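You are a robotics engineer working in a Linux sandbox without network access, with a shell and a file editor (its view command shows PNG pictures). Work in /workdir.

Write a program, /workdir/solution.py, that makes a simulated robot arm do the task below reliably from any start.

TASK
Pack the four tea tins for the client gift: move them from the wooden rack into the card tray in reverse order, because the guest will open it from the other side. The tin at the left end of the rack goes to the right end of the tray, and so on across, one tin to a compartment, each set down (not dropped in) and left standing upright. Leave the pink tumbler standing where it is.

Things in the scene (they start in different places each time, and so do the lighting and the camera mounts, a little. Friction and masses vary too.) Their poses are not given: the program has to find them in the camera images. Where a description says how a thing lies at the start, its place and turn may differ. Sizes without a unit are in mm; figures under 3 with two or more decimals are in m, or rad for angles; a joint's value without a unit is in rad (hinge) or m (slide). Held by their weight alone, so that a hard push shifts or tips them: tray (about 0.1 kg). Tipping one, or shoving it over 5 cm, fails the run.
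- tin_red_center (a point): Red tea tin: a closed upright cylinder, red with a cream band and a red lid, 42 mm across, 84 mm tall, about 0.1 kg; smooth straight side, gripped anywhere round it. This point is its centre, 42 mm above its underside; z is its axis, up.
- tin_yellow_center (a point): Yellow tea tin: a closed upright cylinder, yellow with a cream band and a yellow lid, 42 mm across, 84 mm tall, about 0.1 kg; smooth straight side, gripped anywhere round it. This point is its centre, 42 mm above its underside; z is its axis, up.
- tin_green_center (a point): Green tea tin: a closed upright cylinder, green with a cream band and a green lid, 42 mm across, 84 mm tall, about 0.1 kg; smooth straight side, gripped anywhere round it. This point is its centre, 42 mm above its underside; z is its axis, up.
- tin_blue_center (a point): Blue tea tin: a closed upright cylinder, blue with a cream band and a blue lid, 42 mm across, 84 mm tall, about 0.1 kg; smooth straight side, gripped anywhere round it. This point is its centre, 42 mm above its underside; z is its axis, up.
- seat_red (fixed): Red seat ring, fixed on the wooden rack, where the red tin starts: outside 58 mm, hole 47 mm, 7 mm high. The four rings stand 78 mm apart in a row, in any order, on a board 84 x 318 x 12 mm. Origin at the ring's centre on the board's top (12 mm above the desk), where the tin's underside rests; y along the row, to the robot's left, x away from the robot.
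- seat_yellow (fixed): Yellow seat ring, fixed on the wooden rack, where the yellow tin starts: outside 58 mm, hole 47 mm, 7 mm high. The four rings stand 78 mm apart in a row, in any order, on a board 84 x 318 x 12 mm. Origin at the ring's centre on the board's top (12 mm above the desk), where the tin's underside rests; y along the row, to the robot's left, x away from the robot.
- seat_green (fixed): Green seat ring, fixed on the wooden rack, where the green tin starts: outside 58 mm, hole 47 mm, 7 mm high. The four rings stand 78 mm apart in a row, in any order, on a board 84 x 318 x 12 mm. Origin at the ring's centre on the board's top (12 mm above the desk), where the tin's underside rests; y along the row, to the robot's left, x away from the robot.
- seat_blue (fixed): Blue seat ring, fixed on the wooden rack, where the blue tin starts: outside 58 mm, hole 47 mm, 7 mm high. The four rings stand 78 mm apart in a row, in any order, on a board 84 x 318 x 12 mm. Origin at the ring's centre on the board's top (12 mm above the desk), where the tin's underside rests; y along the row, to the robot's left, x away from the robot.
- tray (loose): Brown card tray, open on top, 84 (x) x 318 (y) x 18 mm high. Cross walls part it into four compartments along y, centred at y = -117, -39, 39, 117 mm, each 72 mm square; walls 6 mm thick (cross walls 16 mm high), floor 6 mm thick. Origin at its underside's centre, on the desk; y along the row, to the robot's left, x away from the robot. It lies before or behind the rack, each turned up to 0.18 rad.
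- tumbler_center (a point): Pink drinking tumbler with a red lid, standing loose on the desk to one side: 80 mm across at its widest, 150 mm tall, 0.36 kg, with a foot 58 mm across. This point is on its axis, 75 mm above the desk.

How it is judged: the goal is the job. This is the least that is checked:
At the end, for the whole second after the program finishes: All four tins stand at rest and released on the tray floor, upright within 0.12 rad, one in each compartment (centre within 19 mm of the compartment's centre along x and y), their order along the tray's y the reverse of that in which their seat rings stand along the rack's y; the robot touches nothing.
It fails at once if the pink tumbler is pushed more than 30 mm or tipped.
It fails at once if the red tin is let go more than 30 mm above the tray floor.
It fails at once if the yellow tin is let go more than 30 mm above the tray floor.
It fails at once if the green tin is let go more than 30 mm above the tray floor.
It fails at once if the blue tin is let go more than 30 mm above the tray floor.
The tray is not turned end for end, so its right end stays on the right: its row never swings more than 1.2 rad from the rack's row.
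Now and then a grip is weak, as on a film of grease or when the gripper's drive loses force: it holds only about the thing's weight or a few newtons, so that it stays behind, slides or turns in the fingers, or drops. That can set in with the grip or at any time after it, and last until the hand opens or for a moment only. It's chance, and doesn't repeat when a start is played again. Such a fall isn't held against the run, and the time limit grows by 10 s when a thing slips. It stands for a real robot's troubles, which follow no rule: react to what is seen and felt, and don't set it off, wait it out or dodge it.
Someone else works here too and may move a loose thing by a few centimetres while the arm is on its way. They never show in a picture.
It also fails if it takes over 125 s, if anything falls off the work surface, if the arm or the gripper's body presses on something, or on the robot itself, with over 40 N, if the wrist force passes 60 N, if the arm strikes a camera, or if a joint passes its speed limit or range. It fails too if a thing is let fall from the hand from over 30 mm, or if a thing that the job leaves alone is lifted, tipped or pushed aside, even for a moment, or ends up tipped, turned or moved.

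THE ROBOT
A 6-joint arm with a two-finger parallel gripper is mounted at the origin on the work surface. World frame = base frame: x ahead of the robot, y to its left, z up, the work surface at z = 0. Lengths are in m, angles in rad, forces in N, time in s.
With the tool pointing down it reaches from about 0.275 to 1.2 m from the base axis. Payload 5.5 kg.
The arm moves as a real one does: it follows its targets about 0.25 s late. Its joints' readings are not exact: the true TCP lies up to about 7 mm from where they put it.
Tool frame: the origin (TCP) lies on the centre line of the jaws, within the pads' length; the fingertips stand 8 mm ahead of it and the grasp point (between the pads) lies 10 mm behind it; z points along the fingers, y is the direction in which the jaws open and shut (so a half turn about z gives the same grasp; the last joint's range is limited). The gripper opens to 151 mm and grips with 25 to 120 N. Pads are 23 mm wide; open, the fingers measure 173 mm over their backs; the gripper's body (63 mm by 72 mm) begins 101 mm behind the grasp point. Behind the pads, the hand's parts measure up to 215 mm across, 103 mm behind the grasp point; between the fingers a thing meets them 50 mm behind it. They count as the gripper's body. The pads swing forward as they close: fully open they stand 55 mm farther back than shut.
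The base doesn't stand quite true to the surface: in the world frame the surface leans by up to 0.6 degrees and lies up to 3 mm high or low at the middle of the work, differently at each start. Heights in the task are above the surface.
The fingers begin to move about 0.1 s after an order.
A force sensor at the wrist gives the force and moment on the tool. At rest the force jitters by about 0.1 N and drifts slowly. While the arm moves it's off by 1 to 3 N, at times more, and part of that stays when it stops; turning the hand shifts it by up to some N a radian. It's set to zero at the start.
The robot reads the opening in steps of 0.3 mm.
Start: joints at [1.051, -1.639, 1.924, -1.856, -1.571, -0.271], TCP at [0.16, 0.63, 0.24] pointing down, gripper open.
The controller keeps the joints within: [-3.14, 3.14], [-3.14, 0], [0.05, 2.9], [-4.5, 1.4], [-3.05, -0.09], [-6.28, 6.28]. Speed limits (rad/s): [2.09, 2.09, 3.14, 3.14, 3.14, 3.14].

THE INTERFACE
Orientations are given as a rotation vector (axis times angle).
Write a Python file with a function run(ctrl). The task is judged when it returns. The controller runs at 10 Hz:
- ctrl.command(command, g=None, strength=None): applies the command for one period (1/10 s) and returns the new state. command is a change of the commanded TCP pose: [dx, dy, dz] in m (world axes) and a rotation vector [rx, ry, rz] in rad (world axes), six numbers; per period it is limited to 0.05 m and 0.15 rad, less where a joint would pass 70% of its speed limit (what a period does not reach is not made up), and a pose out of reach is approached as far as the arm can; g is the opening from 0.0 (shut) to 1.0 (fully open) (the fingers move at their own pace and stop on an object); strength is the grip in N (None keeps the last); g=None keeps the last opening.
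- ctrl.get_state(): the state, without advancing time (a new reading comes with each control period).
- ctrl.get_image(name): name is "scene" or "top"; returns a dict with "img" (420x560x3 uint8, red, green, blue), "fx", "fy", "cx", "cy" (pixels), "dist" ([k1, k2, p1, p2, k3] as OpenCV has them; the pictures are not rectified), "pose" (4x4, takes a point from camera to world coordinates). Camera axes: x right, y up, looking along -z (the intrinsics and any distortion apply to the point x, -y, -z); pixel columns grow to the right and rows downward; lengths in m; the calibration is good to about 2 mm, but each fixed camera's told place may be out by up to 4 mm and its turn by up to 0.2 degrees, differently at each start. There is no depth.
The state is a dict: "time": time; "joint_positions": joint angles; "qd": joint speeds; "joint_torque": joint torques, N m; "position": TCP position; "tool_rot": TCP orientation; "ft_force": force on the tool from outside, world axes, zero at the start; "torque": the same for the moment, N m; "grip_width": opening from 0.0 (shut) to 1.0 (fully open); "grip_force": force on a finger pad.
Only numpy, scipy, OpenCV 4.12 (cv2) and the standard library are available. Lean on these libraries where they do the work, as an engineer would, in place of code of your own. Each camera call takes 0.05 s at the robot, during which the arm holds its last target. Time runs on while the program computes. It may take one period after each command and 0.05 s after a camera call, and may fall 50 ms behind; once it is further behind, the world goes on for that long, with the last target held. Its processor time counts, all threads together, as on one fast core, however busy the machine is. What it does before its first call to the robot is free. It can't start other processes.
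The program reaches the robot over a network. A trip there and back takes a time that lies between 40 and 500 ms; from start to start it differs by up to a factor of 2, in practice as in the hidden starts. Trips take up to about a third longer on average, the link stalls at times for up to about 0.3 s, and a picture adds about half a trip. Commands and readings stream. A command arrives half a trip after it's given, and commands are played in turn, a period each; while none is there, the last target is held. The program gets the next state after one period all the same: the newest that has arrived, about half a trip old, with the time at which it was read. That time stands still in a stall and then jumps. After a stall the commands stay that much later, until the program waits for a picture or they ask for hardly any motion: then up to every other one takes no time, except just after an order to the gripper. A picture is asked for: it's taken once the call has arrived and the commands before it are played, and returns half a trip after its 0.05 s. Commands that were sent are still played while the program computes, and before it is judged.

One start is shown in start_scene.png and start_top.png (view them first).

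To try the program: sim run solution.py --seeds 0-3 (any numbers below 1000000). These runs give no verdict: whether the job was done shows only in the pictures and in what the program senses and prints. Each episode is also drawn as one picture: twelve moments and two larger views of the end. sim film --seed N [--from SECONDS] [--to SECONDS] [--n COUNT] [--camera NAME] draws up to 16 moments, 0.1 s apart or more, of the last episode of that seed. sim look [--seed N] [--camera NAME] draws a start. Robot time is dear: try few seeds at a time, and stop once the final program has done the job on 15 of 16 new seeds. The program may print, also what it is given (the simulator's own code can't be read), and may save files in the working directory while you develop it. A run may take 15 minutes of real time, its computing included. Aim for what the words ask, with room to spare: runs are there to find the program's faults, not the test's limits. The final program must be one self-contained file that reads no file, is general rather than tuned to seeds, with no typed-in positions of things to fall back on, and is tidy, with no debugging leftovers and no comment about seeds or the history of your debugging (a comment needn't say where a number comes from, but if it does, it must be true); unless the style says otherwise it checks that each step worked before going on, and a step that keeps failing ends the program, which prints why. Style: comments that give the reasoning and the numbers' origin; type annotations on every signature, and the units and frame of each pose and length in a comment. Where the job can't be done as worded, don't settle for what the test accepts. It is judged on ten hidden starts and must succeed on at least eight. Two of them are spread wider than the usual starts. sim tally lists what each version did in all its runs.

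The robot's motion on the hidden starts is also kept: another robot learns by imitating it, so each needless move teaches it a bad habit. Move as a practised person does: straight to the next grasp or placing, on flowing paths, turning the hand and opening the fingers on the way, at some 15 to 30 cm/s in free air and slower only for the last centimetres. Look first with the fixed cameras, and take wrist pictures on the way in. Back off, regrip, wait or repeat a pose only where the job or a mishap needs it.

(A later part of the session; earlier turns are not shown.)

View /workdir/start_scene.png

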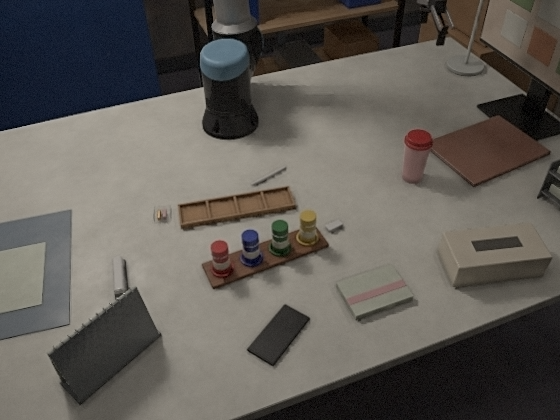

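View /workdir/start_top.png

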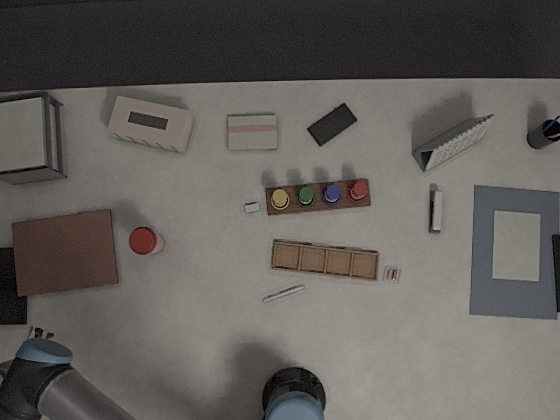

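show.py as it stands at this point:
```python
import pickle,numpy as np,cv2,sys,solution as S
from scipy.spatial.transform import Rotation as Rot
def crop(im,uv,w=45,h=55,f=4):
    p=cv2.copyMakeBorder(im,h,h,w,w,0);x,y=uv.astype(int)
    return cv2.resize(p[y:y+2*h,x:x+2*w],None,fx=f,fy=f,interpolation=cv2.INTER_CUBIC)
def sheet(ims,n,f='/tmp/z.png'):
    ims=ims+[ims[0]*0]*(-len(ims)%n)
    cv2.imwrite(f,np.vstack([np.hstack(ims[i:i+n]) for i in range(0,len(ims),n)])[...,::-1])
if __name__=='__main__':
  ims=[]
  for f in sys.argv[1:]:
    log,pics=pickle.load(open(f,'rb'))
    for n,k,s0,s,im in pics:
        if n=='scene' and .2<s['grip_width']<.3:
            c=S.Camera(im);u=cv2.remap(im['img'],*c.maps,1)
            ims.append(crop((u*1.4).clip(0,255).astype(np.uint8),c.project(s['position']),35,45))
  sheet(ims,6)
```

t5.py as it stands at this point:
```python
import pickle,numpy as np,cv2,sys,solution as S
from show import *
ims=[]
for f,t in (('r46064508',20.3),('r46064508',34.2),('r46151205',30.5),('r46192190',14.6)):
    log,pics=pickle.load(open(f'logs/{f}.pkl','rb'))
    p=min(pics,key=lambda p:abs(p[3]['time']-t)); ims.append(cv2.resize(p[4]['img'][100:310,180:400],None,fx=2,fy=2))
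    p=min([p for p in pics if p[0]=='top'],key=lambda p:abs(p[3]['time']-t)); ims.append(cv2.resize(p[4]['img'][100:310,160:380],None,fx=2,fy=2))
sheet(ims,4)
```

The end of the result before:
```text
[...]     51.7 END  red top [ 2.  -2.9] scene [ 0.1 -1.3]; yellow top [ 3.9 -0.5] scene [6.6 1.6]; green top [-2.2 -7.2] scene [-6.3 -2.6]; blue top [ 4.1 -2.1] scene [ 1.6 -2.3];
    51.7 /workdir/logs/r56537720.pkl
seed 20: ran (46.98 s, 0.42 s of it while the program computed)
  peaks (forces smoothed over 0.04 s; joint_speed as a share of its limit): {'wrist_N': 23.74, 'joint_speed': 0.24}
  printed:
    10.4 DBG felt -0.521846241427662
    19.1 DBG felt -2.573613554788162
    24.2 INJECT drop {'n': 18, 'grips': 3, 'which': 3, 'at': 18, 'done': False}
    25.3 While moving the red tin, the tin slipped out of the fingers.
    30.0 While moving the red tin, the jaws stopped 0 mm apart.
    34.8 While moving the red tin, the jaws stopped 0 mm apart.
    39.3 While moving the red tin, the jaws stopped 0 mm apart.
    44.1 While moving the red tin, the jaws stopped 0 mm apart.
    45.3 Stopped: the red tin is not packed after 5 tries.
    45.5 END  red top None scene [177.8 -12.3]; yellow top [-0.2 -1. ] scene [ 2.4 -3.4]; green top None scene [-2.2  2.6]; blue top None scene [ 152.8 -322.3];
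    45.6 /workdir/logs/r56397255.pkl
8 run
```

```bash
cd /workdir; cat > t5.py <<'E'
import pickle,numpy as np,cv2,sys,solution as S
from show import *
ims=[]
for a in sys.argv[1:]:
    f,t=a.split(':');t=float(t)
    log,pics=pickle.load(open(f'logs/{f}.pkl','rb'))
    for n,(y,x) in (('scene',(130,170)),('top',(90,140))):
        p=min([p for p in pics if p[0]==n],key=lambda p:abs(p[3]['time']-t)); ims.append(cv2.resize((p[4]['img'][y:y+220,x:x+290]*1.3).clip(0,255).astype(np.uint8),None,fx=1.6,fy=1.6))
sheet(ims,4)
E
python3 t5.py r55847881:36 r55840254:27 r55840254:39 r56125771:18 r56397255:26 r56397255:45 r56537720:28 r56537720:37.2 r55916793:28
```

View /tmp/z.png

```bash
cd /workdir; ls -t pics | head -12; cp pics/$(ls -t pics | grep '_13.png' | head -1) /tmp/f.png
```

View /tmp/f.png

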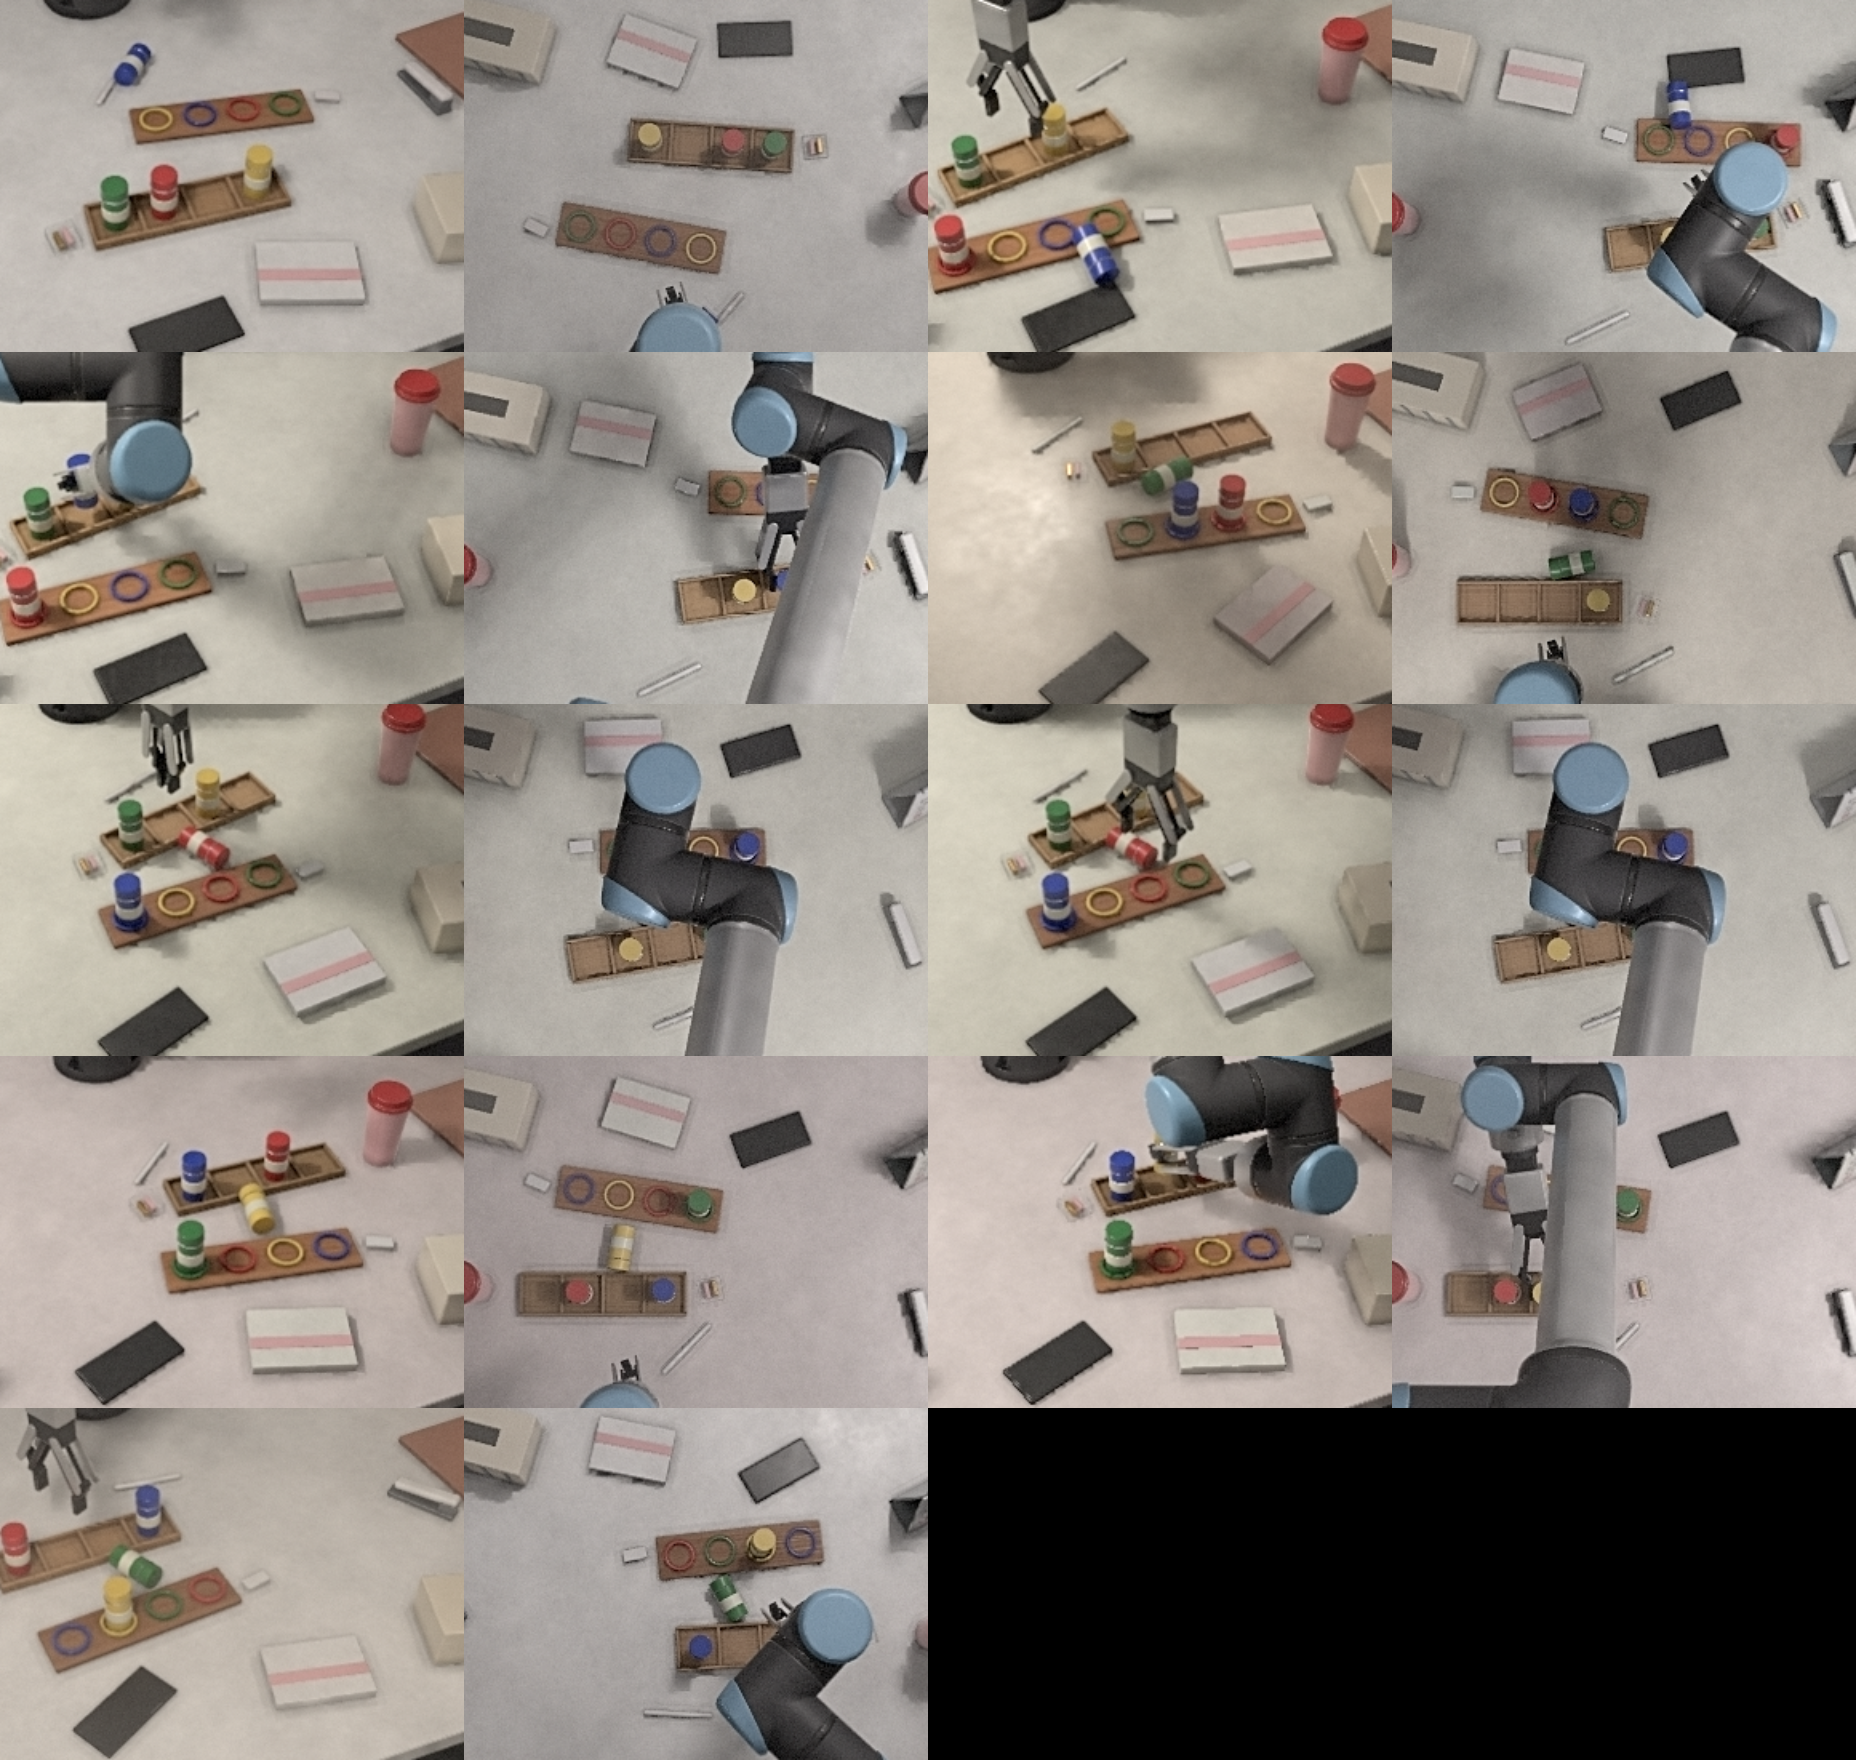

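```text
film_48_20.png
film_48_19.png
film_48_18.png
film_48_17.png
film_48_16.png
film_48_15.png
film_48_14.png
film_48_13.png
part_1_12.png
part_0_11.png
film_40_12.png
film_40_11.png
```

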